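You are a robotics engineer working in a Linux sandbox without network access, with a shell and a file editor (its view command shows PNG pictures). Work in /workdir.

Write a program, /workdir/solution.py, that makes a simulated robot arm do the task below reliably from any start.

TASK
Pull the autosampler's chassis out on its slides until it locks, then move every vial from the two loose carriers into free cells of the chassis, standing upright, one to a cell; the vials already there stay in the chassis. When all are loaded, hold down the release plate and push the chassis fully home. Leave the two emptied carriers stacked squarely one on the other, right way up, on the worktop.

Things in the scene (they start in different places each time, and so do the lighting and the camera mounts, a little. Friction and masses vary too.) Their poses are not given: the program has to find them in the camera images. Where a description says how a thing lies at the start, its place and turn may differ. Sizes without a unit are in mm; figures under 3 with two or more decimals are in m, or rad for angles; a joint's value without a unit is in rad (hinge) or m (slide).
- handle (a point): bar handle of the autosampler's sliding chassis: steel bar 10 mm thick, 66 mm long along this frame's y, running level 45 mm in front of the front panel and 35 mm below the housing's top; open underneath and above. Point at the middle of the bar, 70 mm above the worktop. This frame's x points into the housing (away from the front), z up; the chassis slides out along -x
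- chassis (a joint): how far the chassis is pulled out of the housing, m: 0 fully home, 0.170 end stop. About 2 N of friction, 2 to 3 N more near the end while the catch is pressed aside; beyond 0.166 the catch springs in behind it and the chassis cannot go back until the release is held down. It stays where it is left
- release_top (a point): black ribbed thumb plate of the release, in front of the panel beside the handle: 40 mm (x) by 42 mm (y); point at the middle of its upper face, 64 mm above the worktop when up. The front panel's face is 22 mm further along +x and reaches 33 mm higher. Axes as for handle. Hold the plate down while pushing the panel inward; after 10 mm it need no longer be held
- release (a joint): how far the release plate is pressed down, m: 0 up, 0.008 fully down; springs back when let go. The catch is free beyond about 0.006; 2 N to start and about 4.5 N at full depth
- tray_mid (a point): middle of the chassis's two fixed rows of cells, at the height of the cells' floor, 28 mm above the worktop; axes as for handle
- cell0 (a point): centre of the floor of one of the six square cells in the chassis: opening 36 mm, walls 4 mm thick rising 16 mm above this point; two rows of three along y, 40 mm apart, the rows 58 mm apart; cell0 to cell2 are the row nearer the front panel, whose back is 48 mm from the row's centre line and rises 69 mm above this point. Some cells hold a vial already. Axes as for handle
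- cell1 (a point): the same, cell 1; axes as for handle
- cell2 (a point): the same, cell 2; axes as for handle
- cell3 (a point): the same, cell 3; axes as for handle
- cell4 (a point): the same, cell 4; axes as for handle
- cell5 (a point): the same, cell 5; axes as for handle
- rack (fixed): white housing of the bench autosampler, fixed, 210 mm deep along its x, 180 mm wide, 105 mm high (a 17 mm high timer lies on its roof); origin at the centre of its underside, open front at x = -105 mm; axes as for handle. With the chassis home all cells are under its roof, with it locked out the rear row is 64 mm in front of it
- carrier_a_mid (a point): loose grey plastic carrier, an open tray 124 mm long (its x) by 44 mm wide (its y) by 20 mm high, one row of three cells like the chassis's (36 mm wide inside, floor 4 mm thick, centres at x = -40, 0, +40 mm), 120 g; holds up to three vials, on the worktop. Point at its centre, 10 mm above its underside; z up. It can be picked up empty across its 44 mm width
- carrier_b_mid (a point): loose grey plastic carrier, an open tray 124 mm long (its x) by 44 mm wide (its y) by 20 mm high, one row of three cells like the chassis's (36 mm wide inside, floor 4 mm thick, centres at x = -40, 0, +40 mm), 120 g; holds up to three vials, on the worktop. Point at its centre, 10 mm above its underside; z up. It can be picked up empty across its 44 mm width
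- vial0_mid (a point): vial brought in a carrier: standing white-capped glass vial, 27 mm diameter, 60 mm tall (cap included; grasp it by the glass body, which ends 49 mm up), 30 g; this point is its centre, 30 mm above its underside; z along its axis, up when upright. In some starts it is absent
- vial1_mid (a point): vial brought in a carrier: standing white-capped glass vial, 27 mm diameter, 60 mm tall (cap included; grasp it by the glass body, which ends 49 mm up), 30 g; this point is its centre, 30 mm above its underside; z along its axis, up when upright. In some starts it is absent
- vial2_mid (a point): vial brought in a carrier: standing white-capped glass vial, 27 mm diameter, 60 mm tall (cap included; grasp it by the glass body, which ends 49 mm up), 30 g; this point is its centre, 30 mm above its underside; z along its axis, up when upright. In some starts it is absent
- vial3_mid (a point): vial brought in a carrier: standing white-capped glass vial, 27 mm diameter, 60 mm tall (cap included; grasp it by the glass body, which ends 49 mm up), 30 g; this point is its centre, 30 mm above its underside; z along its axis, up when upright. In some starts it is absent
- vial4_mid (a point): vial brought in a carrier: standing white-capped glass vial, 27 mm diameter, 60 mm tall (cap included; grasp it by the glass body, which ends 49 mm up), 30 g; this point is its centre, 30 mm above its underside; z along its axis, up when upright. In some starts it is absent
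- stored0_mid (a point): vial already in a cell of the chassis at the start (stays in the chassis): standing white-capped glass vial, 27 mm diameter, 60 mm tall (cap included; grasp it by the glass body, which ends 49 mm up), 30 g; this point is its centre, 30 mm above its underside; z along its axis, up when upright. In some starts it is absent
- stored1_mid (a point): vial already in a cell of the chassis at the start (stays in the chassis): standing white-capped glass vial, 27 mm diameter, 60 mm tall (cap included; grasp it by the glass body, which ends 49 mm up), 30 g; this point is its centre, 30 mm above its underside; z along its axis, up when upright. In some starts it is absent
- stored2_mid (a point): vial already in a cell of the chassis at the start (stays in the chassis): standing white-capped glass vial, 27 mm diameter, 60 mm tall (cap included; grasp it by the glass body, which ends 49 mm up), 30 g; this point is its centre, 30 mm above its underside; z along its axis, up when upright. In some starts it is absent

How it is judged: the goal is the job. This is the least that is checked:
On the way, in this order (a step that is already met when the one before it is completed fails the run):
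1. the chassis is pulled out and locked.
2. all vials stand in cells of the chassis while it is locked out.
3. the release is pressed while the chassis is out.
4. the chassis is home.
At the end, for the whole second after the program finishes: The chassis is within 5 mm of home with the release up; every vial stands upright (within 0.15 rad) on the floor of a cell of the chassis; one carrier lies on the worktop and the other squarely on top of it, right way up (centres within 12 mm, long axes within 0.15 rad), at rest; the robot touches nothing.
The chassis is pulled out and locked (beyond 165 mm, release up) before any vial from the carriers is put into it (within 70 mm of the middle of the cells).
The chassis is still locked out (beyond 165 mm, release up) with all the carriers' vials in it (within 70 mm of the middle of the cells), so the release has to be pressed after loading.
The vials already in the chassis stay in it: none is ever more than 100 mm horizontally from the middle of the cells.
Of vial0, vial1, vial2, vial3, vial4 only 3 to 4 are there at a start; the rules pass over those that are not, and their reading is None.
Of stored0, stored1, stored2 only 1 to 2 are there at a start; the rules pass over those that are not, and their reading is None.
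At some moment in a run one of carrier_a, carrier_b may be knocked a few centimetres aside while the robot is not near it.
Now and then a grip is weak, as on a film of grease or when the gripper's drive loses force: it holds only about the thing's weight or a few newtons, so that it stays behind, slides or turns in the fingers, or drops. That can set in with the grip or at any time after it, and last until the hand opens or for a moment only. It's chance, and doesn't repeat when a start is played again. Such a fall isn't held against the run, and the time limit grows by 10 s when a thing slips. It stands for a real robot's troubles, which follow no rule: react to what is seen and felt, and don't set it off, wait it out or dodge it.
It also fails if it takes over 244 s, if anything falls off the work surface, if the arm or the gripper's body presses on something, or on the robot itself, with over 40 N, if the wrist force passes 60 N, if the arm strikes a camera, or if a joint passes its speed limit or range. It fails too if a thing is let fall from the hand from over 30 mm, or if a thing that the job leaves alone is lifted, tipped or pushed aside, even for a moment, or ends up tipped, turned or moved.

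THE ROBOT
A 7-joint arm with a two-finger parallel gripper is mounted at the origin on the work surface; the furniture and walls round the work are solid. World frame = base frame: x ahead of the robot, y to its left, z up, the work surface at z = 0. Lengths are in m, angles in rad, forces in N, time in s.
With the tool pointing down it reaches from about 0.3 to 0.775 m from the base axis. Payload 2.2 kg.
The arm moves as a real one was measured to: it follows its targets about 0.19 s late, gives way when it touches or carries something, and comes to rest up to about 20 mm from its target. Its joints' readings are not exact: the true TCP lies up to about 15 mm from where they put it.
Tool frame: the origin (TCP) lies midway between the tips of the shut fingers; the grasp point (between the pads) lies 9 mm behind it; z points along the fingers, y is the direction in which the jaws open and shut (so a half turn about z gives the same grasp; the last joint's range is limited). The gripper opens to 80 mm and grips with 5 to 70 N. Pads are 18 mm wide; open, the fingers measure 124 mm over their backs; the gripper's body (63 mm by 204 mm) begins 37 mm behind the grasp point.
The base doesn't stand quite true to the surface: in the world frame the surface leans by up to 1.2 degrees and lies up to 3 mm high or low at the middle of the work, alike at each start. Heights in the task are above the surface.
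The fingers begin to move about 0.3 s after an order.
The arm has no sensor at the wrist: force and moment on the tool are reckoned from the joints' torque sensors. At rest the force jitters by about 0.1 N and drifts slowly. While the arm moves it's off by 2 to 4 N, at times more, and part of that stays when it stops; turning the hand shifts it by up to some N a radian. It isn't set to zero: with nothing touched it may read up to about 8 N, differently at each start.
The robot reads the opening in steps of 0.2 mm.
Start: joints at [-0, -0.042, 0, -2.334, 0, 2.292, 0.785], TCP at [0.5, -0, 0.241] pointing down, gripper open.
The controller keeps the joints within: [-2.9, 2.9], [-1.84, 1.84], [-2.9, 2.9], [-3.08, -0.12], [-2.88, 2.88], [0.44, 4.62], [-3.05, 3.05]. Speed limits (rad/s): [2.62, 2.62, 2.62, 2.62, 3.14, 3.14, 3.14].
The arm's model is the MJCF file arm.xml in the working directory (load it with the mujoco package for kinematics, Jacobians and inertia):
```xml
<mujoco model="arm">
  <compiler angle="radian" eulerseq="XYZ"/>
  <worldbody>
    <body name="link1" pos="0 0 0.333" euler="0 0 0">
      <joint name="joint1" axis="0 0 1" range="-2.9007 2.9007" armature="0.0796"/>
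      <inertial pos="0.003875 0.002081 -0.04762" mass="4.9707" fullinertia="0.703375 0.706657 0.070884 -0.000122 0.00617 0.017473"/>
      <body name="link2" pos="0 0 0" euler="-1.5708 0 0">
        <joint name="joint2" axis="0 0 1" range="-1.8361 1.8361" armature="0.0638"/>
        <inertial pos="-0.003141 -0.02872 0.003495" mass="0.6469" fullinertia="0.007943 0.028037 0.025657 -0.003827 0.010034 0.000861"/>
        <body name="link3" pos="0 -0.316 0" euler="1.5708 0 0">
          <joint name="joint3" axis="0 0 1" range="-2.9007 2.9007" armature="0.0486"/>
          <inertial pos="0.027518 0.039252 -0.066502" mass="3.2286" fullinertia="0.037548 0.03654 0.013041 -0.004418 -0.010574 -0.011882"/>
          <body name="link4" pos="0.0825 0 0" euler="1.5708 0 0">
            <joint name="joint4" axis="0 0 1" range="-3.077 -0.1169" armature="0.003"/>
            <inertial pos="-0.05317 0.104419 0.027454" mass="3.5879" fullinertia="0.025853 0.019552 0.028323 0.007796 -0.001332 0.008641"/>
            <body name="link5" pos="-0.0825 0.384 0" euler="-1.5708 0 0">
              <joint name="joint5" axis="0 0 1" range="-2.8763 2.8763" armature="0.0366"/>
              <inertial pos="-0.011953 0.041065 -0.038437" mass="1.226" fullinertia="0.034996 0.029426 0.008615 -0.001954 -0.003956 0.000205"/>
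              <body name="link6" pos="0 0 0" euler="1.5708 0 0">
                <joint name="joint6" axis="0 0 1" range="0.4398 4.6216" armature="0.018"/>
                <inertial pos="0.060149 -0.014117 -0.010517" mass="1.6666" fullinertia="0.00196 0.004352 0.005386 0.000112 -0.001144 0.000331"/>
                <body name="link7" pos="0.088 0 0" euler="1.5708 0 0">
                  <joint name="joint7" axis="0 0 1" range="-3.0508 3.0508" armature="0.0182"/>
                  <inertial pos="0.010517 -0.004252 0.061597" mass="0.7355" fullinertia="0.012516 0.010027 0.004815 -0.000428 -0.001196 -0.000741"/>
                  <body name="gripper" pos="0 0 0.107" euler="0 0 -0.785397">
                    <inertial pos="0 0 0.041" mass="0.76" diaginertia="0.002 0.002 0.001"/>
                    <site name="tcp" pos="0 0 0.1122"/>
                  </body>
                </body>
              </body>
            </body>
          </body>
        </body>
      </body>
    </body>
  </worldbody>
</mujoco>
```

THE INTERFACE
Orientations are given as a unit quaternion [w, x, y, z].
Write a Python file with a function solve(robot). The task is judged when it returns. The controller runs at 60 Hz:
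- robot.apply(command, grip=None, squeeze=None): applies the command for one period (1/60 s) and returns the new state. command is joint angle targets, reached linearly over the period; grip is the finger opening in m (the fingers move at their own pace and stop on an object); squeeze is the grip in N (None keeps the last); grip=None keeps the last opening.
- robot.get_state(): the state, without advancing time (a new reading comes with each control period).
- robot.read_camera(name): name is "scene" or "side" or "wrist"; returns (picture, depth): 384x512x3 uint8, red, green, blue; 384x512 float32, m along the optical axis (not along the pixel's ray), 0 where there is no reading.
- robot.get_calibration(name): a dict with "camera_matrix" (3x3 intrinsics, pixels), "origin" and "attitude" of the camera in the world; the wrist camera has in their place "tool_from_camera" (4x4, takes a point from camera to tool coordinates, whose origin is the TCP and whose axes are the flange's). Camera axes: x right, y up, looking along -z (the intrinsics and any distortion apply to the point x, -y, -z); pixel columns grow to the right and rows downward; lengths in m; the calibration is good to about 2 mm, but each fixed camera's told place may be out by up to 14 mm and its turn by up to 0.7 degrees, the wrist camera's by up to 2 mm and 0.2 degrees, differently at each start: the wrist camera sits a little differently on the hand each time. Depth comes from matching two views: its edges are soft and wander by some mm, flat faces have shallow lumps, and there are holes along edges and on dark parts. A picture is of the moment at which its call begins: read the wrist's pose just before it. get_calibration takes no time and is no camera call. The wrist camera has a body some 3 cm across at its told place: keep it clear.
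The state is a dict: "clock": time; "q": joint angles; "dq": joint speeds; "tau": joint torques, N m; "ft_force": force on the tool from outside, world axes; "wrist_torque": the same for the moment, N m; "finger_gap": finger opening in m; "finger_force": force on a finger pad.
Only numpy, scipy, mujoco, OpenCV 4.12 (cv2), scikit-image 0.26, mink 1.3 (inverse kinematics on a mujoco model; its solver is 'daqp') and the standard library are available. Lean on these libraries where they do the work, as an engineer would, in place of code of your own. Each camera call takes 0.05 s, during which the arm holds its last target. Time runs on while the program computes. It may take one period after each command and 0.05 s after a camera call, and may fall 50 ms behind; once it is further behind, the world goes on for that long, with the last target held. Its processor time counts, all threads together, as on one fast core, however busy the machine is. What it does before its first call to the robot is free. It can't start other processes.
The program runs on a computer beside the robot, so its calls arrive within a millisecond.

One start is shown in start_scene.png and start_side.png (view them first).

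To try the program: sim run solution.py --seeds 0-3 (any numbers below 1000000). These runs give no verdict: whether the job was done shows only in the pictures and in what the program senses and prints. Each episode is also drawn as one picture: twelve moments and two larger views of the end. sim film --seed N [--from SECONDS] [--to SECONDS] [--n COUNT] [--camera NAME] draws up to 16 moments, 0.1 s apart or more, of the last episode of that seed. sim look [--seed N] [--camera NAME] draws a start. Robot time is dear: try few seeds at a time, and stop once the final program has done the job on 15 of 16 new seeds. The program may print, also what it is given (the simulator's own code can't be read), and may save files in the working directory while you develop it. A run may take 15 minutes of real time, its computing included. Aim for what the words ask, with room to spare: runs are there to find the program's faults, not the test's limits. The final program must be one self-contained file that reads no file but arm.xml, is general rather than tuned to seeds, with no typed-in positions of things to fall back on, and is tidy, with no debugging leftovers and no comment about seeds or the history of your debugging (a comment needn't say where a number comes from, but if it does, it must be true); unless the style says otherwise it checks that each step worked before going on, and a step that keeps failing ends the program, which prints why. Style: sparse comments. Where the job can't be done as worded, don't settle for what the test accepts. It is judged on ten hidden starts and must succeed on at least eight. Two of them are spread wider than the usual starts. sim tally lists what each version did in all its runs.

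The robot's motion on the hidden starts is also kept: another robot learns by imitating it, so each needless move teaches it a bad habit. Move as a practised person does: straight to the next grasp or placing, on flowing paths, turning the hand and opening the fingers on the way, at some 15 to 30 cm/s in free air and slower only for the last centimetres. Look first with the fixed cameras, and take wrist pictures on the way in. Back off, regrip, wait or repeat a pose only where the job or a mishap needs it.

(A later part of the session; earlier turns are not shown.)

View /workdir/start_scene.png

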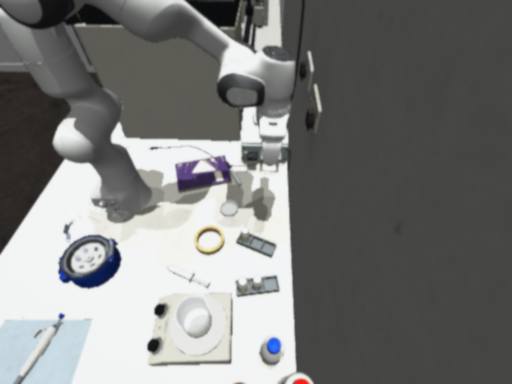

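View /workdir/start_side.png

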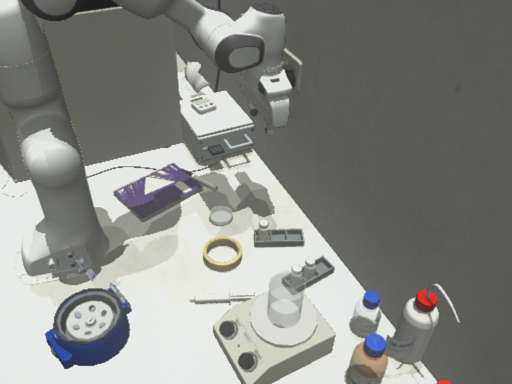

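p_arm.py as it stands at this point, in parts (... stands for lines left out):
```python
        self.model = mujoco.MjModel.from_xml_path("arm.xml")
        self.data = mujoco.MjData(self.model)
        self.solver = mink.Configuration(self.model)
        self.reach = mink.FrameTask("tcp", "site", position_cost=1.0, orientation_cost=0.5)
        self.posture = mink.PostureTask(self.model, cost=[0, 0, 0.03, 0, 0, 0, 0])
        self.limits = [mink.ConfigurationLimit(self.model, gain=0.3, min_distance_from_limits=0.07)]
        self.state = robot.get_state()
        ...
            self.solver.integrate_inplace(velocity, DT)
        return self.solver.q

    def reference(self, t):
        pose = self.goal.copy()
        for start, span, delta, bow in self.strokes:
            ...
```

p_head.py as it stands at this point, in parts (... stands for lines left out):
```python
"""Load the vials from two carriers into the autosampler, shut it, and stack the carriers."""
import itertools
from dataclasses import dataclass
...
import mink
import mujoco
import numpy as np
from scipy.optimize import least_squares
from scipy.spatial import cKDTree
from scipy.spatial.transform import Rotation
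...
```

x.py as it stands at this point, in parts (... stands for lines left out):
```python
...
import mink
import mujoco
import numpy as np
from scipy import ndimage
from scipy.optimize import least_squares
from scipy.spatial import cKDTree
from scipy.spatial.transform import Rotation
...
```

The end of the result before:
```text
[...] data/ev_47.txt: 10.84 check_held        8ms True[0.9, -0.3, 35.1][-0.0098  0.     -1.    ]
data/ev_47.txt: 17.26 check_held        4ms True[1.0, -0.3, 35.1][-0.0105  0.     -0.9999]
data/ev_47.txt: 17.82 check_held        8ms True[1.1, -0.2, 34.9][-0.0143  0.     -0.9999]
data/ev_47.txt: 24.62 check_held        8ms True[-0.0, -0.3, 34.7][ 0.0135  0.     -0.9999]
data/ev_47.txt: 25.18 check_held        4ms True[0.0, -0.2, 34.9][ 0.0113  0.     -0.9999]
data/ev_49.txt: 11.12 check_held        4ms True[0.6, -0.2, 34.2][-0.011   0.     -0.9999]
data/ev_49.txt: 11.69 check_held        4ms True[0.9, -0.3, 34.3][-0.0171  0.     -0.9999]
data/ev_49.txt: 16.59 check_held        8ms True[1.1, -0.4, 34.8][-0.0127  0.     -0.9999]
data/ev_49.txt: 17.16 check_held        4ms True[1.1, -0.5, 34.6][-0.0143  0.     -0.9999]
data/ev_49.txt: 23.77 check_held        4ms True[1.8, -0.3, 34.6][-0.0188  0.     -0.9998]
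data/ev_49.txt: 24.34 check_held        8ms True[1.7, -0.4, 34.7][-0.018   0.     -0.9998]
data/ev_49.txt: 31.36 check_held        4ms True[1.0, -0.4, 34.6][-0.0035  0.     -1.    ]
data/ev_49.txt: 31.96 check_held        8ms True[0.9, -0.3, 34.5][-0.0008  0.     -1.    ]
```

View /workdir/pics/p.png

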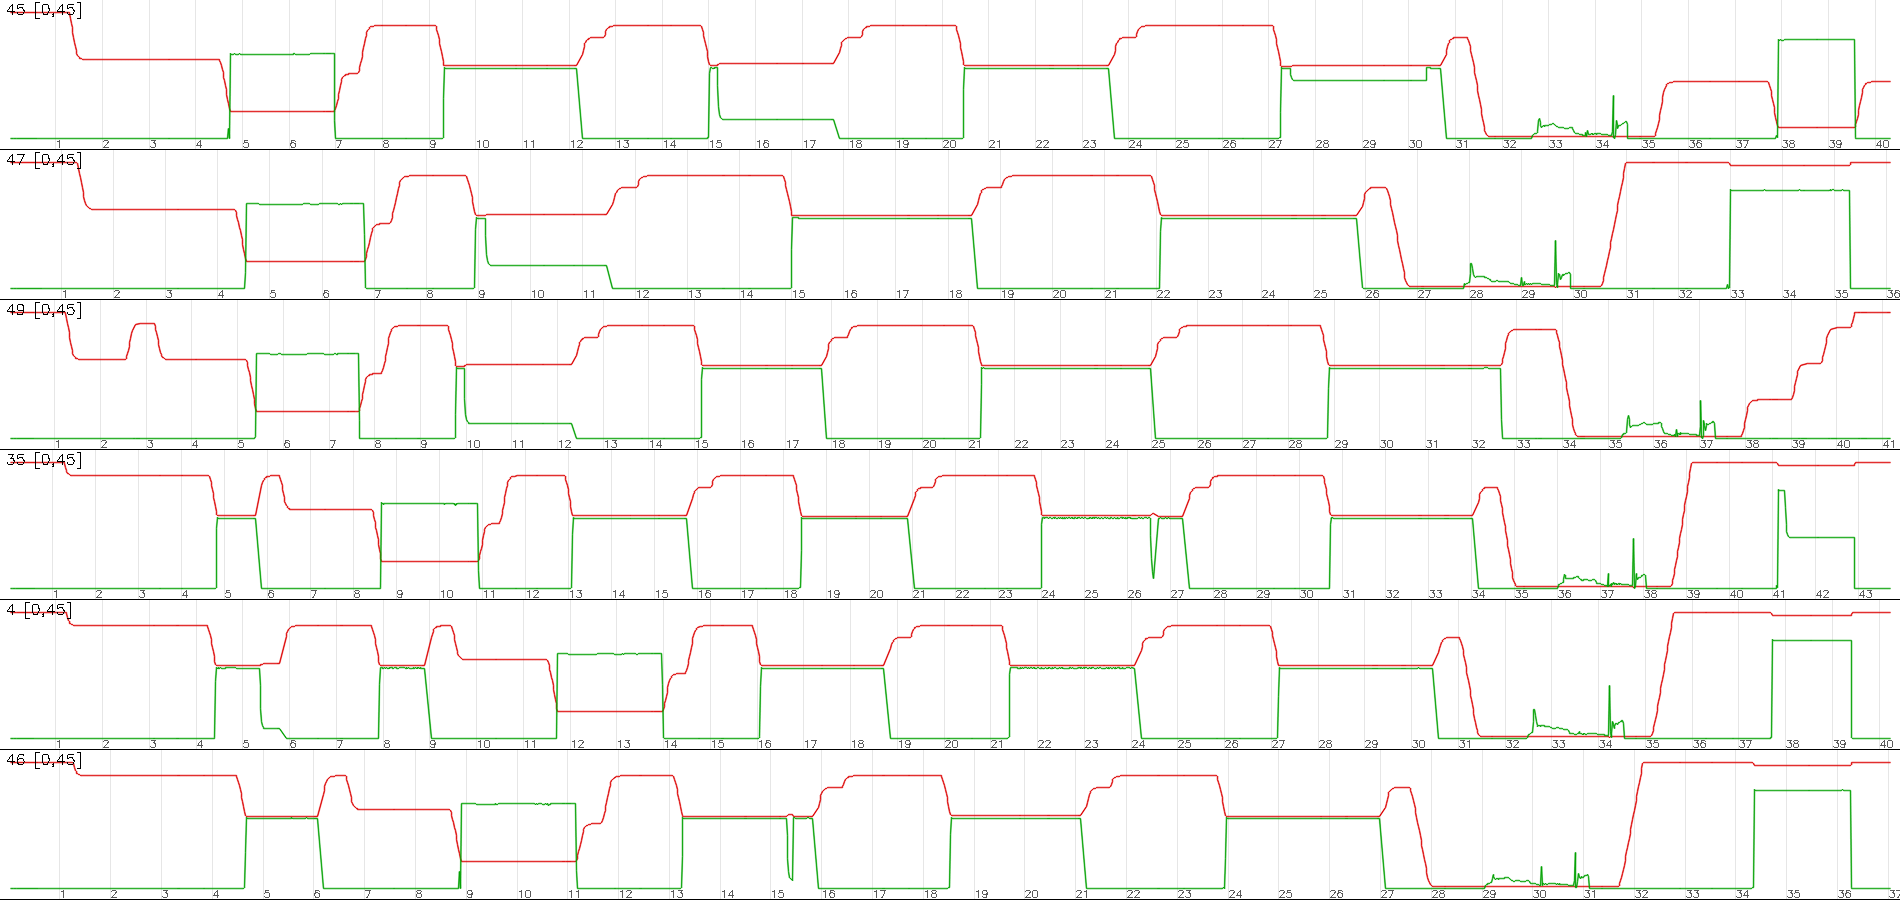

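```bash
cd /workdir; python - <<'E'
from ed import edit
edit('p_arm.py',"position_cost=1.0, orientation_cost=0.5)","position_cost=1.0, orientation_cost=[0.5, 0.5, 0.03])","cost=[0, 0, 0.03, 0","cost=[0, 0, 0.3, 0",
"        self.reach = mink","        # With joint 7 at its limit, it is the hand's yaw that gives way.\n        self.reach = mink",
"    def reference(",'''    def misses(self, pose, q):
        off = np.linalg.inv(hand_frame(pose)) @ self.tool(q)
        return norm(off[:3, 3]) > 0.003 or Rotation.from_matrix(off[:3, :3]).magnitude() > 0.06

    def can_reach(self, pose):
        bearing = np.arctan2(pose[1], pose[0])
        q = [bearing - pose[6], 0.3, pose[6], -2.3, 0, 2.6, np.clip(last_joint(pose), -2.8, 2.8)]
        return not self.misses(pose, self.solve_ik(pose, q, 10))

    def can_follow(self, poses):
        """Whether the joints can make strokes through the poses from here, well inside their speed limits."""
        q, start = self.trail[-1][1], self.goal
        for pose in poses:
            dt = self.duration(pose - start) / 24
            for s in ease(np.arange(1, 25) / 24):
                last, q = q, self.solve_ik(start + s * (pose - start), q, 2)
                if np.abs(q - last).max() > 1.7 * dt and np.abs(q - last)[:6].max() > 1.3 * dt:
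                    return False
            if self.misses(pose, q):
                return False
            start = pose
        return True

    def reference(''')
edit('p_see.py',("def robust_fit","def without_vials"),'''def robust_fit(residual, size):
    """Least squares over small corrections, in metres, that stay near zero where the data say nothing."""
    def held_back(x):
        return np.r_[residual(x), 0.2 * x]

    def slopes(x):
        here = held_back(x)
        return np.column_stack([(held_back(x + 2e-4 * e) - here) / 2e-4 for e in np.eye(size)])

    return least_squares(held_back, np.zeros(size), slopes, loss="cauchy", f_scale=0.0012,
                         max_nfev=8, xtol=1e-2, ftol=3e-3, x_scale=0.004)


def nudge(x):
    """Small motion: shifts in x, y, z, then turns about z, x, y, each as the arc at 0.1 m."""
    x = np.r_[x, np.zeros(6 - len(x))]
    return frame(x[:3], cv2.Rodrigues(10 * x[[4, 5, 3]])[0])


def fit(shape, points, T, band=0.006, tilt=False):
    """Refine the pose T of a shape; also returns the number of points that agree."""
    p = into(T, points)
    p = thin(p[shape.covers(p, band)], 1500)
    p = thin(p[np.abs(shape.distance(p)) < band], 700)
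    if len(p) < 25:
        return T, 0
    pivot = frame(p.mean(0))
    p = into(pivot, p)
    result = robust_fit(lambda x: shape.distance(out_of(pivot, into(nudge(x), p))), 6 if tilt else 4)
    return T @ pivot @ nudge(result.x) @ np.linalg.inv(pivot), int((np.abs(result.fun) < 0.002).sum())


def fit_vial(points, T):
    """Refine the pose T of a vial that may lie any way; also returns the points' mean misfit."""
    middle = frame((0, 0, VIAL_HEIGHT / 2))
    p = into(T @ middle, thin(points, 400))
    moved = lambda x: nudge(np.r_[x[:3], 0, 3 * x[3:]]) @ np.linalg.inv(middle)
    result = robust_fit(lambda x: vial_distance(into(moved(x), p)), 5)
    return T @ middle @ moved(result.x), np.minimum(np.abs(result.fun), 0.004).mean()


def standing_vials(points, low, high):
    """Bases of the upright vials whose undersides are between the two heights."""
    caps = slab(points, low + VIAL_HEIGHT - 0.0035, high + VIAL_HEIGHT + 0.004)
    if len(caps) < 10:
        return []
    centre, pixel = np.median(caps[:, :2], axis=0), 0.002
    image = cv2.dilate(raster(caps, centre, 0.25, pixel), np.ones((2, 2)))
    _, _, stats, middles = cv2.connectedComponentsWithStats(np.uint8(image))
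    bases = []
    for (_, _, w, h, area), middle in zip(stats[1:], middles[1:]):
        if area * pixel ** 2 < 2e-4 or max(w, h) * pixel > 0.036:
            continue
        xy = centre + (middle - 0.5 - len(image) // 2) * pixel
        column = points[norm(points[:, :2] - xy) < 0.018]
        top = column[norm(column[:, :2] - xy) < 0.008, 2]
        if len(top) < 10 or np.subtract(*np.percentile(top, (85, 25))) > 0.003:
            continue
        base = np.r_[xy, np.median(top) - VIAL_HEIGHT]
        if low - 0.0035 < base[2] < high + 0.004:
            p = thin(slab(column - base, 0.022, 0.068), 200)
            bases.append(base + np.r_[robust_fit(lambda x: vial_distance(p - np.r_[x, 0]), 2).x, 0])
    return bases


def fallen_vial(points, eye):
    """Pose of the vial, lying any way, that best explains a cluster of the points, or None."""
    ijk = np.int32((points - points.min(0, initial=1)) / 0.004)
    grid = np.zeros(ijk.max(0, initial=0) + 1, bool)
    grid[tuple(ijk.T)] = True
    labels = ndimage.label(grid, np.ones((3, 3, 3)))[0][tuple(ijk.T)]
    best, found = 0.0012, None
    for label in np.flatnonzero(np.bincount(labels) > 120):
        p = points[labels == label]
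        axis = np.linalg.svd(p - p.mean(0), full_matrices=False)[2][0]
        ends = np.percentile((p - p.mean(0)) @ axis, (1, 99))
        if not 0.03 < np.ptp(ends) < 0.07:
            continue
        sight = np.cross(axis, np.cross(p.mean(0) - eye, axis))
        middle = p.mean(0) + axis * ends.mean() + 0.011 * sight / norm(sight)
        for up in (axis, -axis):
            T = frame(middle - up * VIAL_HEIGHT / 2, Rotation.align_vectors(up, (0, 0, 1))[0].as_matrix())
            T, misfit = fit_vial(p, fit_vial(p, T)[0])
            if misfit < best:
                best, found = misfit, T
    return found


''',"    return fit(SHUT, points, planar(*place), 0.012)[0], score",'''    T, points = planar(*place), slab(points, 0.03, 0.111)
    for band in (0.014, 0.01, 0.007):
        T = flat(fit(SHUT, points, T, band)[0])
    return T, score''',
"(pose, score) of each of the two carriers in","(pose, score) of each known carrier in","    found = [search(known[0], points)] * 2\n","    found = [search(known[0], points)] * len(known)\n    if len(known) == 1:\n        return found\n",
("    q = into(T, p)\n    nudge = lambda",None),'''    T, misfit = fit_vial(p, T)
    return T if misfit < 0.0015 else None

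''',"SHUT = Shape","OPEN = Shape(FRONT_BOXES + TRAY_BOXES + [(223, 433, -65, 115, 97, 105)])\nSHUT = Shape",
"def hand_shape(opening):\n    \"\"\"Fingers, body, camera and wrist, in the tool frame.\"\"\"\n    g = opening * 500\n    return Shape([(-9, 9, g, g + 14, -46, 0), (-9, 9, -g - 14, -g, -46, 0),",
"def hand_shape(opening, closing_to=1.0):\n    \"\"\"Fingers (with the space they sweep in closing), body, camera and wrist, in the tool frame.\"\"\"\n    g, c = opening * 500, min(opening, closing_to) * 500\n    return Shape([(-9, 9, c, g + 14, -46, 0), (-9, 9, -g - 14, -c, -46, 0),")
edit('p_head.py',"from scipy.optimize","from scipy import ndimage\nfrom scipy.optimize")
edit('p_world.py',"        self.upper = None\n","        self.upper = self.carried = None\n        self.in_sight = [True, True]\n",
'''        self.clutter = out_of(self.frame, clutter[clutter @ normal < offset - 0.015])
''','''        clutter = clutter[clutter @ normal < offset - 0.015]
        self.clutter = out_of(self.frame, clutter[clutter[:, 2] < 0.19])
        self.wall_fittings = out_of(self.frame, clutter[clutter[:, 2] >= 0.19])
''',"        bare, points = slab","        self.bare, points = slab",
("        known = [flat(","        found = [self.frame @ frame(base)"),'''        known = [flat(np.linalg.inv(self.frame) @ T) for T in self.carriers]
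        lying = [i for i in (0, 1) if i != self.carried and self.upper is None]
        points = self.movable
        if self.carried is not None:
            points = points[~CARRIER.covers(into(known[self.carried], points), 0.004)]
        for i, (T, score) in zip(lying, track_carriers(points, self.bare, [known[i] for i in lying]) if lying else []):
            moved = norm((T - known[i])[:2, 3]) > 0.012 or abs(wrap(heading(T) - heading(known[i]), np.pi)) > 0.15
            self.in_sight[i] = score > 0.55
            if self.in_sight[i] and moved:
                self.carriers[i] = self.frame @ T
''',"standing_vials(points, 0.004)]","standing_vials(points, 0.0, 0.004)]",
"heading(T) + np.arange(-2, 3) * 0.05","heading(T) + np.arange(-4, 5) * 0.04",
"        T, agreeing = fit(SHUT if self.out < 0.003 else FRONT, slab(view.points, 0.03, 0.11), planar(*place))\n","        T, agreeing = fit(SHUT if self.out < 0.003 else FRONT, slab(view.points, 0.03, 0.11), planar(*place))\n",
("    def note_chassis","    def ajar"),'''    def note_chassis(self, view):
        """Update the open chassis's pose and the vials in its cells."""
        before = np.linalg.inv(view.worktop) @ self.chassis
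        p = slab(into(before, view.points), 0.018, 0.11)
        p = p[OPEN.covers(p, 0.008)]
        level_parts = (p[:, 2] < 0.032) | (p[:, 2] > 0.101)
        walls = without_vials(thin(p[~level_parts], 3000), CELLS)
        sample = np.vstack([thin(p[level_parts], 300), thin(walls, 700)])
        T, agreeing = fit(OPEN if self.out == TRAVEL else CHASSIS, sample, np.eye(4), 0.007, tilt=True)
        if agreeing < 0.5 * min(len(sample), 500) or agreeing < 100:
            return False
        self.chassis = self.worktop = self.chassis @ T
        p = into(T, p[(p[:, 0] > 0.07) & (p[:, 0] < 0.19)])
        for i, cell in enumerate(CELLS):
            inside = p[norm(p[:, :2] - cell[:2]) < 0.009, 2] - cell[2]
            if np.sum(inside > 0.03) > 15:
                self.stored.add(i)
            elif np.sum(np.abs(inside) < 0.004) > 15:
                self.stored.discard(i)
        return True

    def odd_spots(self):
        """Where the last rescan shows something on the worktop that is neither carrier nor standing vial."""
        p = out_of(self.frame, slab(self.movable, 0.012, 0.06))
        for T in self.carriers:
            p = p[CARRIER_BLOCK.distance(into(T, p)) > 0.01]
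        for T in self.vials:
            p = p[norm(p[:, :2] - T[:2, 3]) > 0.028]
        spots = []
        while len(p) and len(spots) < 2:
            crowd = cKDTree(p).query_ball_point(p, 0.018, return_length=True)
            if crowd.max() < 45:
                break
            spots.append(p[crowd.argmax()])
            p = p[norm(p - spots[-1]) > 0.06]
        return spots

    def unexplained(self, view):
        """The view's raised points that belong to nothing known."""
        p = out_of(view.worktop, slab(view.points, 0.006, 0.13))
        p = p[(self.fixtures.query(into(self.frame, p))[0] > 0.007) & (OPEN.distance(into(self.chassis, p)) > 0.004)]
        for T in self.carriers:
            p = p[CARRIER.distance(into(T, p)) > 0.004]
        q = into(self.chassis, p)
        in_cells = [b for b in standing_vials(q, CELLS[0, 2], CELLS[0, 2]) if norm(CELLS - b).min() < 0.008]
        for T in self.vials + [self.chassis @ frame(b) for b in in_cells]:
            p = p[vial_distance(into(T, p)) > 0.004]
        return p

    def free_spots(self):
        """Frames on bare worktop within easy reach, with room round them for a vial."""
        centre, pixel = np.array([0.45, 0.0]), 0.005
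        image = cv2.morphologyEx(raster(self.bare, centre, 0.45, pixel), cv2.MORPH_CLOSE, np.ones((3, 3)))
        depth = cv2.distanceTransform(np.uint8(image), cv2.DIST_L2, 3) * pixel
        xy = (np.argwhere(depth[::4, ::4] > 0.024)[:, ::-1] * 4 - len(image) // 2) * pixel + centre
        return [self.frame @ frame((x, y, 0)) for x, y in xy if 0.37 < np.hypot(x, y) < 0.62]

''',"self.stored = {}","self.stored = set()","out_of(chassis, base + VIAL_RINGS) for base in self.stored.values()","out_of(self.chassis, CELLS[i] + VIAL_RINGS) for i in self.stored",
"def obstacles(self, skip=(), chassis=None):","def obstacles(self, skip=()):","        chassis = self.chassis if chassis is None else chassis\n","","out_of(chassis, CHASSIS_TOPS)","out_of(self.chassis, CHASSIS_TOPS)",
("    def wall_room",None),'''    def wall_room(self, pose):
        """Room between the hand and the wall or its fittings, beyond a margin for their uncertain place."""
        T = hand_frame(pose)
        to_wall = -((out_of(T, HAND_CORNERS) - self.wall[1]) @ self.wall[0]).max()
        return min(to_wall, OPEN_HAND.distance(into(T, self.wall_fittings)).min(initial=1.0)) - 0.012

    def room(self, pose, hand, obstacles):
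        T = hand_frame(pose)
        near = obstacles[(norm(obstacles[:, :2] - pose[:2]) < 0.15 + 0.3 * norm(pose[3:5]))
                         & (obstacles[:, 2] > pose[2] - 0.03 - 0.06 * norm(pose[3:5]))]
        over_worktop = into(self.worktop, out_of(T, hand.corners()))[:, 2].min()
        return min(hand.distance(into(T, near)).min(initial=1.0), self.wall_room(pose), over_worktop + 0.003)

''')
edit('p_see.py',"HAND_CORNERS = hand_shape(0.08).corners()","OPEN_HAND = hand_shape(0.08)\nHAND_CORNERS = OPEN_HAND.corners()",
"        return np.array([c for a, b in zip(self.low, self.high) for c in itertools.product(*zip(a, b))])","        choice = np.array(list(itertools.product((False, True), repeat=3)))\n        return np.where(choice, self.high[:, None], self.low[:, None]).reshape(-1, 3)")
E
cat > p_job.py <<'E'

# ---------------------------------------------------------------- the job

TRIES = 5
GRIP_HEIGHT = 0.043
EMPTY_HEIGHT = 0.123
CARRY_HEIGHT = 0.116 + GRIP_HEIGHT
CLEAR_OF_HANDLE, WELL_CLEAR = 0.047, 0.072
VIAL_OPENING, VIAL_WIDTH = 0.04, 0.0265
VIAL_HAND = hand_shape(VIAL_OPENING, VIAL_WIDTH)
MOST_TILT_TO_STOW, MOST_TILT_TO_STAND, MOST_LEAN = 0.3, 0.95, 0.72


def grip_frame(point, yaw, roll=0.0, pitch=0.0):
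    """Tool frame, in a thing's frame, that grips it from above at the point."""
    R = turn("z", yaw) @ turn("x", roll) @ turn("y", pitch) @ DOWN
    return frame(point + PAD * R[:, 2], R)


def shifted(pose, offset):
    return pose + np.r_[offset, 0, 0, 0, 0]


def tilt_in_hand(held):
    return np.arctan2(held[0, 2], -held[2, 2])


@dataclass
class StackPlan:
    top: int
    grip: np.ndarray
    width: float
    pick: np.ndarray
    yaw: float

    @property
    def opening(self):
        return self.width + 0.016


class Job:
    def __init__(self, robot):
        self.arm = Arm(robot)
        self.bench = Bench(self.arm)
        self.clear_at = 0.0
        self.held = None
        self.to_load = len(self.bench.vials)
        self.plan = self.hard_to_grip = None

    def attempt(self, step, purpose):
        for _ in range(TRIES):
            try:
                return step()
            except Mishap as mishap:
                print(f"{self.arm.state['clock']:.1f} s, trying to {purpose}: {mishap}")
                self.recover()
        raise Failure(f"could not {purpose} in {TRIES} tries")

    def repeat(self, step, purpose):
        """Attempt a step until it reports that nothing is left to do."""
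        for _ in range(3 * TRIES):
            if not self.attempt(step, purpose):
                return
        raise Failure(f"trying to {purpose} never comes to an end")

    def recover(self):
        """Rise clear, keeping whatever is still well held, and see afresh how things stand."""
        arm = self.arm
        arm.brake()
        try:
            if self.held is None or arm.least_gap < 0:
                self.let_go(min(max(arm.opening, arm.gap + 0.012), 0.08))
            self.lift(CARRY_HEIGHT, 0.05)
            arm.run(arm.finish)
        except Mishap as mishap:
            print(f"while backing off: {mishap}")
        self.bench.rescan()

    # Strokes. A lift, a travel and a descent overlap as far as the things nearby allow.

    def above(self, pose, rise):
        return shifted(pose, self.bench.worktop[:3, 2] * rise)

    def height(self, pose):
        return into(self.bench.worktop, pose[:3])[2]

    def at_height(self, pose, height):
        return self.above(pose, height - self.height(pose))

    def lift(self, height, clear):
        """Start straight up to a height; sideways motion may begin once it has risen by clear."""
        arm = self.arm
        rise = height - self.height(arm.goal)
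        if rise > 0.002:
            span = 0.35 + rise / 0.24
            self.clear_at = arm.move(self.above(arm.goal, rise), span) - span * (1 - when(clear / rise))

    def travel(self, goal):
        """Start for the goal, bowing away from the wall if the hand would swing near it."""
        arm, bench = self.arm, self.bench
        span = arm.duration(goal - arm.goal)
        wanted = min(0.015, bench.wall_room(arm.goal), bench.wall_room(goal)) - 0.002
        for bow in np.arange(6) * 0.015:
            bow = shifted(np.zeros(7), -bench.wall[0] * bow)
            path = (arm.goal + s * (goal - arm.goal) + 4 * s * (1 - s) * bow for s in np.linspace(0.15, 0.85, 8))
            if all(bench.wall_room(pose) > wanted for pose in path):
                break
        return arm.move(goal, span, self.clear_at - 0.11 * span, bow), span

    def approach(self, goal, look, hover, entry, opening=None, late_look=None, slant=False, look_from=0.0):
        """Sweep to the hover height and on down towards the goal; returns the time of arrival.

        The looks give a better goal from a picture on the way in, the first at least look_from short
        of the goal. The hand is over the goal (or, with slant, in line with it along the fingers)
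        by the time it is down to the entry height.
        """
        arm = self.arm

        def over(pose):
            back = -hand_frame(pose)[:3, 2] if slant else self.bench.worktop[:3, 2]
            return shifted(pose, back * (hover - self.height(pose)))

        way = norm(goal[:2] - arm.goal[:2]) + 1e-6
        end, span = self.travel(over(goal))
        if opening is not None:
            arm.run(self.clear_at - 0.2)
            arm.opening = opening
        arm.run(end - max(0.33, span * when(look_from / way)))
        goal = look()
        end = max(end, arm.move(over(goal), arm.duration(over(goal) - arm.goal) + 0.05))
        drop = max(hover - self.height(goal), 0.01)
        span = 0.55 + drop / 0.16
        end = arm.move(goal, span, end - 0.1 - span * when((hover - entry) / drop))
        if late_look:
            arm.run(end - span * when(0.05 / drop))
            goal = late_look()
            end = max(end, arm.move(goal, 0.3 + norm(goal[:3] - arm.goal[:3]) / 0.04))
        return end

    def close(self, arrival, width, squeeze, meanwhile=lambda: None):
        """Shut the fingers as the hand arrives, on something about that wide."""
        arm = self.arm
        arm.run(arrival - 0.22)
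        arm.opening, arm.squeeze = 0.0, squeeze
        earliest = arm.now + 0.35
        arm.run(arm.finish)
        meanwhile()
        arm.run(earliest)
        arm.run(earliest + 0.5, lambda: abs(arm.gap - width) < 0.002 and arm.state["finger_force"] > 0.7 * squeeze)
        if abs(arm.gap - width) > 0.003:
            raise Mishap(f"the fingers shut to {arm.gap * 1000:.0f} mm, not {width * 1000:.0f} mm")

    def let_go(self, opening, meanwhile=lambda: None):
        arm = self.arm
        arm.opening, arm.least_gap = opening, -1.0
        self.held = self.bench.carried = None
        deadline = arm.now + 1.0
        arm.run(arm.finish + DT)
        meanwhile()
        arm.run(deadline, lambda: arm.gap > opening - 0.004)

    def choose(self, options, hand, obstacles, wanted=0.006):
        """The (cost, room, pose) that is cheapest once lack of room is counted, of (cost, pose) options."""
        best = (np.inf, -1.0, None)
        for cost, pose in sorted(((cost + 2 * pose[6], pose) for cost, pose in options), key=lambda o: o[0]):
            if cost >= best[0]:
                break
            room = self.bench.room(pose, hand, obstacles)
            cost += 400 * max(0.0, wanted - room)
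            if cost < best[0] and (pose[6] == 0 or self.arm.can_reach(self.above(pose, 0.025))):
                best = (cost, room, pose)
        return best

    def square(self, point, roll=0.0, pitch=0.0):
        """Hand pose at a point of the chassis, jaws along its slides, camera away from the wall."""
        return hand_pose(self.bench.chassis @ grip_frame(point, np.pi / 2, roll, pitch), np.pi)

    # The chassis

    def slide_aside(self):
        """Slide a carrier away, by a vial in it, if its vials stand where the handle will come to."""
        arm, bench = self.arm, self.bench
        out = bench.housing @ planar(-TRAVEL, 0, 0)
        places = [into(out, v[:3, 3]) for v in bench.vials]
        blocking = [i for i, (x, y, _) in enumerate(places) if x > -CLEAR_OF_HANDLE and -0.1 < y < 0.15]
        if not blocking:
            return False
        # The vial nearest the middle of those in the way draws the carrier along straightest.
        middle = np.mean([places[i] for i in blocking], axis=0)
        self.grip_vial(bench.vials[min(blocking, key=lambda i: norm(places[i] - middle) - 0.3 * places[i][0])])
        self.held = None
        way = max(into(out, arm.goal[:3])[0] + WELL_CLEAR, 0.0)
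        goal = shifted(self.above(arm.goal, 0.002), -out[:3, 0] * way)
        arm.run(arm.move(goal, 0.5 + way / 0.09) - 0.2)
        self.let_go(VIAL_OPENING, bench.rescan)
        self.lift(EMPTY_HEIGHT, 0.03)
        bench.vials = [v for v in bench.vials if norm(v[:2, 3] - goal[:2]) > 0.021]
        bench.vials.append(frame(self.above(goal, -0.002 - GRIP_HEIGHT)[:3], bench.worktop[:3, :3]))
        return True

    def pull_out(self):
        arm, bench = self.arm, self.bench

        def grip():
            options = [(20 * y + 5 * pitch, self.square(BAR + (0, y, 0.002), -0.14, pitch))
                       for y in (0, 0.012) for pitch in (0, 0.06, 0.12)]
            return self.choose(options, hand_shape(0.028), np.zeros((0, 3)))[2]

        def look():
            if not bench.note_front(bench.glance()):
                raise Mishap("the handle does not show")
            return grip()

        self.close(self.approach(grip(), look, 0.14, 0.11, 0.028, slant=True), 0.01, 30.0)
        outward, start, left = -bench.chassis[:3, 0], arm.pose(), TRAVEL - bench.out
        arm.push = 3.0 * outward
        end = arm.move(shifted(arm.goal, outward * left), 0.6 + left / 0.15)
        end = arm.move(shifted(arm.goal, outward * 0.013), 0.6, end - 0.35)
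        arm.run(end - 0.05, lambda: norm(arm.lag()) > 0.018)
        pulled, strain = (arm.pose() - start)[:3] @ outward, arm.lag() @ outward
        arm.halt()
        if abs(pulled - left) > 0.006 or strain < 0.007 or abs(arm.gap - 0.01) > 0.003:
            bench.slide(min(bench.out + pulled, TRAVEL))
            raise Mishap("the chassis did not come to its end stop")
        bench.slide(TRAVEL)
        self.let_go(0.023, bench.rescan)
        self.lift(EMPTY_HEIGHT + 0.01, 0.02)

    def push_home(self):
        """Press the plate with the shut fingers, leaning clear of the roof, and slide it all home."""
        arm, bench = self.arm, self.bench
        press = lambda: self.square(PLATE + (0, 0, 0.001), -0.22)

        def look():
            view = bench.glance()
            if not (bench.note_chassis(view) if bench.out == TRAVEL else bench.note_front(view)):
                raise Mishap("the release plate does not show")
            return press()

        arrival = self.approach(press(), look, EMPTY_HEIGHT + 0.005, 0.114, 0.0, slant=True)
        inward, up = bench.chassis[:3, 0], bench.chassis[:3, 2]
        arm.run(arrival - 0.35)
        arm.push = -3.0 * up
        arm.run(arrival - 0.05)
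        start, way = arm.pose(), bench.out + 0.018
        end = arm.move(shifted(arm.goal, inward * way), 0.6 + way / 0.15)
        blocked = lambda: arm.lag() @ inward > 0.016
        arm.run(end - 0.05, lambda: blocked() or (arm.pose() - start)[:3] @ inward > 0.025)
        arm.push = 3.0 * inward
        arm.move(self.above(arm.goal, 0.017), 0.6)
        arm.run(end - 0.05, blocked)
        left = bench.out + 0.011 - (arm.pose() - start)[:3] @ inward
        arm.halt()
        bench.slide(TRAVEL if left > TRAVEL - 0.01 else max(left, 0.0))
        arm.move(shifted(arm.goal, -inward * 0.015), 0.45)
        self.lift(EMPTY_HEIGHT, 0.01)
        arm.run(arm.now + 0.3)
        ajar = bench.ajar(bench.glance())
        if ajar is None or ajar > 0.003:
            raise Mishap("the chassis is not home")
        bench.slide(0.0)

    # Vials

    def plan_vial_grip(self, vial, near_yaw):
        bench = self.bench
        along = heading(bench.chassis) + np.pi / 2
        options = []
        for offset, roll in itertools.product(np.arange(-10, 9) * 0.15, (0.0, 0.1, 0.19)):
            T = grip_frame((0, 0, GRIP_HEIGHT), along + offset - heading(vial), -roll)
            pose = hand_pose(vial @ T, np.pi)
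            options.append((0.5 * abs(offset) + abs(pose[5] - near_yaw) + 6 * roll, pose))
        return self.choose(options, VIAL_HAND, bench.obstacles([vial]))

    def grip_vial(self, vial):
        arm, bench = self.arm, self.bench

        def look():
            nonlocal vial
            seen = bench.note_vials(bench.glance())
            if not seen:
                raise Mishap("no vial shows where one was expected")
            vial = min(seen, key=lambda v: norm((v - vial)[:2, 3]))
            _, room, pose = self.plan_vial_grip(vial, arm.goal[5])
            if room < -0.003:
                raise Mishap("there is no room for the hand round the vial")
            return pose

        def late_look():
            nonlocal vial
            view = bench.glance()
            bench.note_carrier(view, int(np.argmin([norm((T - vial)[:2, 3]) for T in bench.carriers])))
            for v in bench.note_vials(view):
                if norm((v - vial)[:2, 3]) < 0.008:
                    offset, vial = (v - vial)[:3, 3], v
                    return shifted(arm.goal, offset)
            return arm.goal

        _, _, goal = self.plan_vial_grip(vial, heading(bench.chassis) + np.pi / 2)
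        self.close(self.approach(goal, look, EMPTY_HEIGHT, 0.088, VIAL_OPENING, late_look), VIAL_WIDTH, 25.0)
        bench.vials = [v for v in bench.vials if v is not vial]
        self.held, arm.least_gap = frame((0, 0, GRIP_HEIGHT - PAD), turn("y", np.pi)), 0.018

    def standing(self, spot, yaw):
        """Hand pose that stands the held vial just over the origin of the frame spot."""
        tilt = tilt_in_hand(self.held)
        left = np.clip(tilt, -0.1, 0.1)
        R = spot[:3, :3] @ turn("z", yaw - heading(spot)) @ DOWN @ turn("y", tilt - left)
        foot = out_of(spot, (0, 0, 0.008 + VIAL_RADIUS * abs(left)))
        return hand_pose(frame(foot - R @ out_of(self.held, (0, 0, 0.006)), R), yaw)

    def into_cell(self, i):
        bench = self.bench
        pose = self.standing(bench.chassis @ frame(CELLS[i]), heading(bench.chassis) + np.pi / 2)
        over_roof = VIAL_HAND.distance(into(hand_frame(pose), out_of(bench.housing, ROOF_EDGE))).min()
        return self.above(pose, np.clip(0.003 - over_roof, 0.0, 0.012))

    def best_cell(self, keep=None):
        free = [i for i in range(len(CELLS)) if i not in self.bench.stored]
        if not free:
            raise Failure("the chassis has no free cell")
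        return keep if keep in free else free[0]

    def glance_holding(self):
        """A wrist picture, which also tells how the vial now sits in the fingers."""
        view = self.bench.glance((vial_distance, self.held))
        found = vial_in_hand(view.in_tool, self.held)
        if found is not None:
            self.held = found
        return view

    def stow_vial(self):
        """Carry the gripped vial to a free cell and stand it there."""
        arm, bench = self.arm, self.bench
        cell = self.best_cell()

        def look(first=True):
            nonlocal cell
            if not bench.note_chassis(self.glance_holding()) and first:
                raise Mishap("the chassis's cells do not show")
            if abs(tilt_in_hand(self.held)) > MOST_TILT_TO_STOW:
                raise Mishap("the vial has turned in the fingers")
            if first:
                cell = self.best_cell(cell)
            return self.into_cell(cell)

        self.lift(CARRY_HEIGHT, 0.064)
        arrival = self.approach(self.into_cell(cell), look, CARRY_HEIGHT, 0.094 + GRIP_HEIGHT, None, lambda: look(False))
        arm.run(arrival - 0.08)
        if norm(arm.lag()) > 0.005:
            arm.halt()
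            raise Mishap("the vial does not go into the cell")
        held = self.held
        self.let_go(0.036, bench.rescan)
        self.lift(EMPTY_HEIGHT + 0.005, 0.03)
        view = bench.glance()
        found = vial_in_hand(view.in_tool, held)
        T = None if found is None else np.linalg.inv(bench.chassis) @ view.tool @ found
        if T is None or T[2, 2] < np.cos(0.15) or abs(T[2, 3] - CELLS[cell, 2]) > 0.007:
            raise Mishap("the vial is not seen standing in its cell")
        print('placed', cell, ((T[:3, 3] - CELLS[cell]) * 1000).round(1), np.arccos(T[2, 2]).round(3))
        bench.stored.add(cell)
        self.to_load -= 1

    def load_next(self):
        """Bring one vial nearer to its cell; False if all are in."""
        bench = self.bench
        if self.held is None:
            missing = len(bench.vials) < self.to_load
            if missing and not (bench.vials and bench.odd_spots()):
                self.grip_fallen()
            elif bench.vials:
                self.grip_vial(min(bench.vials, key=lambda v: norm(v[:2, 3] - self.arm.goal[:2])))
            else:
                return False
        if self.held is not None:
            if abs(tilt_in_hand(self.held)) > MOST_TILT_TO_STOW:
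                self.set_down()
            else:
                self.stow_vial()
        return True

    # A fallen vial is gripped with the hand leaning towards its cap and stood up by leaning the
    # other way. Where there is no room to lean, it is first laid on a clear patch of worktop.

    def find_fallen(self):
        """Look from above where a missing vial may be; its pose and the view, or None if it needs no help."""
        arm, bench = self.arm, self.bench
        known = len(bench.stored) + len(bench.vials)
        tray = out_of(bench.chassis, CELLS.mean(0))
        for spot in bench.odd_spots() + [tray] + [T[:3, 3] for T in bench.carriers]:
            pose = self.at_height(np.r_[spot + (0.015, 0, 0), 0, 0, 2.9, 0], 0.2)
            arm.run(self.travel(shifted(pose, bench.wall[0] * min(0.0, bench.wall_room(pose))))[0])
            view = bench.glance()
            bench.note_vials(view)
            bench.note_chassis(view)
            for i in (0, 1):
                bench.note_carrier(view, i)
            vial = fallen_vial(bench.unexplained(view), (view.tool @ bench.mount)[:3, 3])
            if vial is not None:
                bench.stored -= {i for i in bench.stored
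                                 if vial_distance(into(vial, out_of(bench.chassis, CELLS[i] + CELL_COLUMN))).min() < 0.004}
                return vial, view
            if len(bench.vials) >= self.to_load:
                return None
        if len(bench.stored) + len(bench.vials) <= known:
            raise Mishap("a vial is nowhere to be seen")
        print("The missing vial stands in a cell.")
        self.to_load -= 1
        return None

    def fallen_grips(self, vial):
        """(cost, pose) of grips on a vial that may lie any way; those that let it be stood up come cheapest."""
        up = self.bench.worktop[:3, 2]
        slope = np.arccos(np.clip(vial[:3, 2] @ up, -1, 1))
        towards = np.arctan2(vial[1, 2], vial[0, 2])
        bearings = [towards] if slope > 0.2 else np.arange(6) * np.pi / 6
        leans = {min(slope, lean) for lean in (MOST_LEAN, 0.63, 0.3, 0.0)} if slope > 0.2 else {0.0}
        for bearing, lean, side, h in itertools.product(bearings, leans, (-1, 1), (0.039, 0.03, 0.022)):
            T = frame(out_of(vial, (0, 0, h)) + 0.002 * up * np.sin(slope), self.bench.worktop[:3, :3])
            T = T @ grip_frame(np.zeros(3), bearing - heading(T) + (side < 0) * np.pi, 0, side * lean)
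            tilt = slope - lean
            if tilt > MOST_TILT_TO_STAND or h > 0.035 or tilt < 0.6:
                cost = tilt + 3 * (tilt > MOST_TILT_TO_STAND) + 20 * (0.039 - h)
                for near in (0.5, 2.5):
                    yield cost, np.r_[hand_pose(T, near)[:6], 0]

    def first_workable(self, options, obstacles, hover, least_room):
        """The cheapest pose that has room, there and on the way down, and that the arm can get to."""
        arm, bench = self.arm, self.bench
        for _, pose in sorted(options, key=lambda o: o[0] + 0.2 * abs(o[1][5] - arm.goal[5])):
            clear = all(bench.room(self.above(pose, rise), VIAL_HAND, obstacles) > least_room for rise in (0, 0.03, 0.07))
            if clear and arm.can_follow([self.at_height(pose, hover), pose]):
                return pose
        return None

    def grip_fallen(self):
        arm, bench = self.arm, self.bench
        found = self.find_fallen()
        if found is None:
            return
        vial, view = found
        around = out_of(view.worktop, voxels(slab(view.points, 0.008, 0.13), 0.004, 3))
        obstacles = np.vstack([bench.obstacles(), around[vial_distance(into(vial, around)) > 0.006]])
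        goal = None
        for least_room in (0.002, -0.002):
            if goal is None:
                goal = self.first_workable(self.fallen_grips(vial), obstacles, 0.15, least_room)
        if goal is None:
            raise Mishap("there is no room to grip the fallen vial")
        held = np.linalg.inv(hand_frame(goal)) @ vial

        def look():
            view = bench.glance()
            p = out_of(view.worktop, slab(view.points, 0.006, 0.13))
            p = p[vial_distance(into(vial, p)) < 0.005]
            seen, misfit = fit_vial(p, vial) if len(p) > 60 else (vial, 1.0)
            if misfit > 0.002:
                raise Mishap("the fallen vial has moved")
            return shifted(goal, out_of(seen, (0, 0, 0.035)) - out_of(vial, (0, 0, 0.035)))

        self.close(self.approach(goal, look, 0.15, 0.12, VIAL_OPENING), VIAL_WIDTH, 30.0)
        self.held, arm.least_gap = held, 0.018

    def set_down(self):
        """Stand a vial that is held askew on the worktop, or lay it there ready for a leaning grip."""
        arm, bench = self.arm, self.bench
        self.lift(CARRY_HEIGHT, 0.1)
        arm.run(arm.finish - 0.1)
        stand = abs(tilt_in_hand(self.held)) <= MOST_TILT_TO_STAND + 0.03
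        if stand:
            self.glance_holding()
        obstacles = bench.obstacles()
        goal = None
        for spot in sorted(bench.free_spots(), key=lambda T: norm(T[:2, 3] - arm.goal[:2])):
            yaws = np.arange(-3, 9) * np.pi / 6
            if stand:
                fits = self.plan_vial_grip(spot, np.pi)[1] > 0.004
                poses = [self.standing(spot, yaw) for yaw in yaws if fits]
            else:
                poses = [pose for yaw in yaws for pose in self.layings(spot, yaw, obstacles)]
            goal = self.first_workable([(0, np.r_[p[:6], 0]) for p in poses], obstacles, CARRY_HEIGHT, 0.003)
            if goal is not None:
                break
        else:
            raise Failure("there is no room to set the vial down")

        def look():
            bench.glance((vial_distance, self.held))
            return self.at_height(goal, into(spot, goal[:3])[2])

        arm.run(self.approach(goal, look, CARRY_HEIGHT, 0.13, None, look) - 0.08)
        self.let_go(VIAL_OPENING)
        self.lift(CARRY_HEIGHT, 0.07)
        arm.run(arm.finish)
        bench.rescan()

    def layings(self, spot, yaw, obstacles):
        """The hand pose, if any, that lays the held vial on the spot so that a leaning grip then has room."""
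        tilt = tilt_in_hand(self.held)
        R = spot[:3, :3] @ turn("z", yaw - heading(spot)) @ DOWN @ turn("y", tilt - np.sign(tilt) * np.pi / 2)
        tool = frame(out_of(spot, (0, 0, VIAL_RADIUS + 0.003)) - R @ out_of(self.held, (0, 0, VIAL_HEIGHT / 2)), R)
        vial = frame((0, 0, -0.003)) @ tool @ self.held
        if vial_distance(into(vial, obstacles)).min() < 0.006:
            return []
        leaning = [pose for cost, pose in self.fallen_grips(vial) if cost < 3]
        if self.first_workable([(0, pose) for pose in leaning], obstacles, 0.15, 0.003) is None:
            return []
        return [hand_pose(tool, yaw)]

    # Carriers

    def plan_stack(self, tops, seen=np.zeros((0, 3))):
        """Choose the carrier to lift and the grip: across its width, or else on one of its walls."""
        bench, here = self.bench, self.arm.goal
        grips = [(30 * abs(y), (0, y, 0.014), np.pi / 2, CARRIER_WIDTH) for y in (0, -0.02, 0.02)]
        grips += [(2.5, (x, 0, 0.017), np.pi / 2, 0.004) for x in (-0.02, 0.02)]
        grips += [(2.0, (0, y, 0.017), 0.0, 0.004) for y in (-0.02, 0.02)]
        best, plan = np.inf, None
        for top in tops:
            beside = seen[~CARRIER.covers(into(bench.carriers[top], seen), 0.008)]
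            at_pick = np.vstack([bench.obstacles([bench.carriers[top]]), beside])
            at_stack = bench.obstacles(bench.carriers)
            for (cost, point, yaw, width), half_turn in itertools.product(grips, (0, np.pi)):
                G, hand = grip_frame(point, yaw + half_turn), hand_shape(width + 0.016, width + 0.006)
                pick = hand_pose(bench.carriers[top] @ G, np.pi / 2)
                cost += 0.9 * abs(pick[5] - here[5]) + 2 * norm(pick[:2] - here[:2]) + 5 * (top == self.hard_to_grip)
                if cost >= best:
                    continue
                cost, room, _ = self.choose([(cost, pick)], hand, at_pick)
                places = [hand_pose(bench.carriers[1 - top] @ planar(0, 0, a, CARRIER_HEIGHT) @ G, np.pi / 2)
                          for a in (0, np.pi)]
                more, room_there, place = self.choose([(0.9 * abs(p[5] - pick[5]), p) for p in places], hand, at_stack)
                if cost + more < best and min(room, room_there) > -0.001:
                    best, plan = cost + more, StackPlan(top, G, width, pick, place[5])
        if plan is None:
            raise Mishap("there is no room to grip a carrier")
        return plan

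    def grip_carrier(self):
        arm, bench = self.arm, self.bench
        self.plan = self.plan_stack((0, 1) if bench.upper is None else (bench.upper,))
        top = self.hard_to_grip = self.plan.top
        base = 0.0 if bench.upper is None else CARRIER_HEIGHT

        def look():
            view = bench.glance()
            if not (bench.note_carrier(view, top, 0.012, base) or bench.note_carrier(view, top, 0.06, base)):
                raise Mishap("the carrier does not show where it was expected")
            if bench.upper is None:
                bench.note_carrier(view, 1 - top)
            seen = out_of(view.worktop, voxels(slab(view.points, base + 0.012, 0.1), 0.004, 3))
            self.plan = self.plan_stack([top], seen)
            arm.opening = self.plan.opening
            return self.plan.pick

        def late_look():
            bench.note_carrier(bench.glance(), top, 0.008, base)
            return hand_pose(bench.carriers[top] @ self.plan.grip, self.plan.pick[5])

        def check_other():
            bench.carried = top
            bench.rescan()

        arrival = self.approach(self.plan.pick, look, 0.11 + base, 0.05 + base, self.plan.opening, late_look)
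        print('stack', top, self.plan.grip[:3, 3], self.plan.width, self.plan.pick[5], self.plan.yaw)
        self.close(arrival, self.plan.width, 35.0, check_other)
        self.held, arm.least_gap = np.linalg.inv(self.plan.grip), self.plan.width - 0.002
        self.hard_to_grip = None

    def stack(self):
        arm, bench = self.arm, self.bench
        if self.held is None:
            self.grip_carrier()
        plan, lower = self.plan, 1 - self.plan.top

        def place():
            T = bench.carriers[lower] @ frame((0, 0, CARRIER_HEIGHT + 0.0015))
            poses = (hand_pose(T @ planar(0, 0, a) @ plan.grip, plan.yaw) for a in (0, np.pi))
            return min(poses, key=lambda pose: abs(pose[5] - plan.yaw))

        def look():
            if bench.upper is None:
                view = bench.glance((CARRIER_BLOCK.distance, self.held))
                if not (bench.note_carrier(view, lower) or bench.in_sight[lower] or bench.note_carrier(view, lower, 0.06)):
                    raise Mishap("the other carrier does not show where it was expected")
            return place()

        self.lift(0.051, 0.024 if bench.upper is None else 0.003)
        arm.run(self.approach(place(), look, 0.051, 0.043, look_from=0.06) - 0.1)
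        self.let_go(plan.opening)
        self.lift(0.13, 0.02)
        arm.run(arm.finish - 0.15)
        off = bench.note_stack(bench.glance(), plan.top)
        if off is None:
            raise Mishap("no carrier lies on top of the other")
        print('stacked', off[:3, 3], wrap(heading(off), np.pi))
        if norm(off[:2, 3]) > 0.007 or abs(wrap(heading(off), np.pi)) > 0.08:
            raise Mishap("the carriers are not square")
        arm.run(arm.finish)


def solve(robot):
    try:
        job = Job(robot)
        job.repeat(job.slide_aside, "slide a carrier out of the chassis's way")
        job.attempt(job.pull_out, "pull the chassis out")
        job.repeat(job.load_next, "load the vials")
        job.attempt(job.push_home, "push the chassis home")
        job.attempt(job.stack, "stack the carriers")
    except Failure as failure:
        print("Stopped:", failure)
E
python - <<'E'
from ed import edit
edit('p_world.py',"    def obstacles(",'''    def note_stack(self, view, top):
        """The top carrier's pose in the lower one's frame, or None if none lies on top."""
        lower = self.carriers[1 - top]
        self.upper = top if self.note_carrier(view, top, 0.035, CARRIER_HEIGHT, lower) else None
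        if self.upper is None:
            return None
        below = slab(view.points, 0.004, 0.0215)
        below = below[~CARRIER.covers(into(view.local(self.carriers[top]), below), -0.003)]
        T, agreeing = fit(CARRIER, below, view.local(lower), 0.014)
        if agreeing > 60:
            self.carriers[1 - top] = view.worktop @ flat(T)
        return np.linalg.inv(self.carriers[1 - top]) @ self.carriers[top]

    def obstacles(''')
edit('p_see.py',"OPEN_HAND = ","ROOF_EDGE = HOUSING_TOPS[HOUSING_TOPS[:, 0] < 0.1]\nCELL_COLUMN = np.array([(0, 0, z) for z in (0.02, 0.035, 0.05)])\nOPEN_HAND = ")
edit('p_log.py',"+str({i:_mm((v-CELLS[i])[:2]) for i,v in s.stored.items()})","+str(s.stored)","_w(Job,'check_held',lambda s,a,r:str(r)+","_w(Job,'glance_holding',lambda s,a,r:")
E
cat > t8.py <<'E'
from t4 import *
import sur
for i in list(range(0,40,3)):
    j=Job(Fake(i));b=j.bench;b.rescan();b.slide(TRAVEL);t=time.time()
    g=[j.plan_vial_grip(v,heading(b.chassis)+np.pi/2) for v in b.vials];t3=time.time()-t
    b.slide(0);j.arm.goal=j.square(PLATE);V=b.vials;b.vials=[];t=time.time();s=j.plan_stack((0,1))
    print(i,'%.3f %.3f %.3f'%(heading(b.chassis),t3/len(V),time.time()-t),[(round(x[1]*1000),round(float(x[2][5]),2),round(float(x[2][6]),2)) for v,x in zip(V,g)],s.top,s.grip[:2,3],s.width,s.pick[5:],'%.2f'%s.yaw,len(b.free_spots()),len(b.odd_spots()))
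from rp import FA
for tag in [4,35,40,41,47,49,50]:
    a=FA(tag);b=Bench(a);h=heading(b.chassis);print(tag,'%.3f'%h,[l for l in open(f'data/ev_{tag}.txt') if 'note_front' in l][0][-7:-1])
E
OMP_NUM_THREADS=1 python t8.py
```

```text
0 1.460 0.010 0.042 [(10, 3.03, 0.06), (6, 2.73, 0.0), (9, 3.03, 0.0)] 1 [ 0.   -0.02] 0.044 [3.171 0.   ] 3.57 153 2
3 1.590 0.007 0.030 [(18, 3.01, 0.0), (18, 3.16, 0.09), (18, 3.01, 0.0), (18, 3.16, 0.0)] 1 [0. 0.] 0.044 [3.271 0.207] 3.07 163 2
6 1.535 0.007 0.021 [(18, 3.11, 0.03), (18, 3.11, 0.0), (8, 3.11, 0.0)] 0 [0. 0.] 0.044 [2.871 0.   ] 3.47 174 2
9 1.655 0.008 0.009 [(10, 3.08, 0.1), (8, 3.23, 0.0), (5, 3.23, 0.0)] 0 [0. 0.] 0.044 [3.271 0.   ] 2.99 165 2
12 1.502 0.006 0.019 [(18, 3.07, 0.0), (18, 3.07, 0.0), (17, 3.07, 0.0), (9, 3.07, 0.0)] 1 [0. 0.] 0.044 [3.571 0.395] 2.97 168 2
15 1.473 0.006 0.017 [(9, 2.89, 0.0), (14, 3.04, 0.0), (14, 3.04, 0.0), (18, 3.04, 0.0)] 1 [0. 0.] 0.044 [3.171 0.   ] 3.17 182 2
18 1.495 0.006 0.028 [(17, 3.07, 0.0), (16, 3.07, 0.0), (16, 3.07, 0.0)] 1 [0. 0.] 0.044 [3.371 0.482] 3.27 180 2
21 1.489 0.008 0.062 [(9, 2.31, 0.0), (6, 2.91, 0.0), (18, 3.06, 0.0), (18, 3.06, 0.0)] 1 [ 0.   -0.02] 0.004 [1.6 0. ] 1.40 156 2
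24 1.589 0.011 0.038 [(10, 2.41, 0.0), (6, 3.31, 0.65), (12, 3.01, 0.05), (9, 3.16, 0.0)] 0 [0.   0.02] 0.004 [1.6 0. ] 1.10 154 2
27 1.544 0.028 0.006 [(8, 3.11, 0.0), (0, 2.67, 0.0), (6, 1.76, 0.0), (10, 3.11, 0.0)] 1 [0. 0.] 0.044 [3.171 0.   ] 3.07 168 2
30 1.606 0.008 0.023 [(10, 3.18, 0.11), (13, 3.03, 0.0), (13, 3.18, 0.1)] 1 [0. 0.] 0.044 [3.271 0.533] 2.77 177 2
33 1.524 0.006 0.040 [(7, 3.09, 0.18), (11, 3.09, 0.0), (11, 3.09, 0.0), (14, 3.09, 0.0)] 1 [ 0.   -0.02] 0.044 [3.471 0.388] 2.77 167 2
36 1.577 0.027 0.057 [(12, 3.0, 0.0), (9, 3.0, 0.01), (-1, 1.65, 0.0)] 0 [ 0.   -0.02] 0.004 [1.98 0.  ] 1.70 160 2
39 1.543 0.009 0.077 [(11, 2.96, 0.0), (11, 2.21, 0.0), (18, 3.11, 0.0)] 1 [ 0.   -0.02] 0.004 [1.5 0. ] 1.20 179 2
4 1.490  1.488
35 1.697  1.697
40 1.449  1.486
41 1.629  1.665
47 1.466  1.493
49 1.620  1.616
50 1.728  1.701
```

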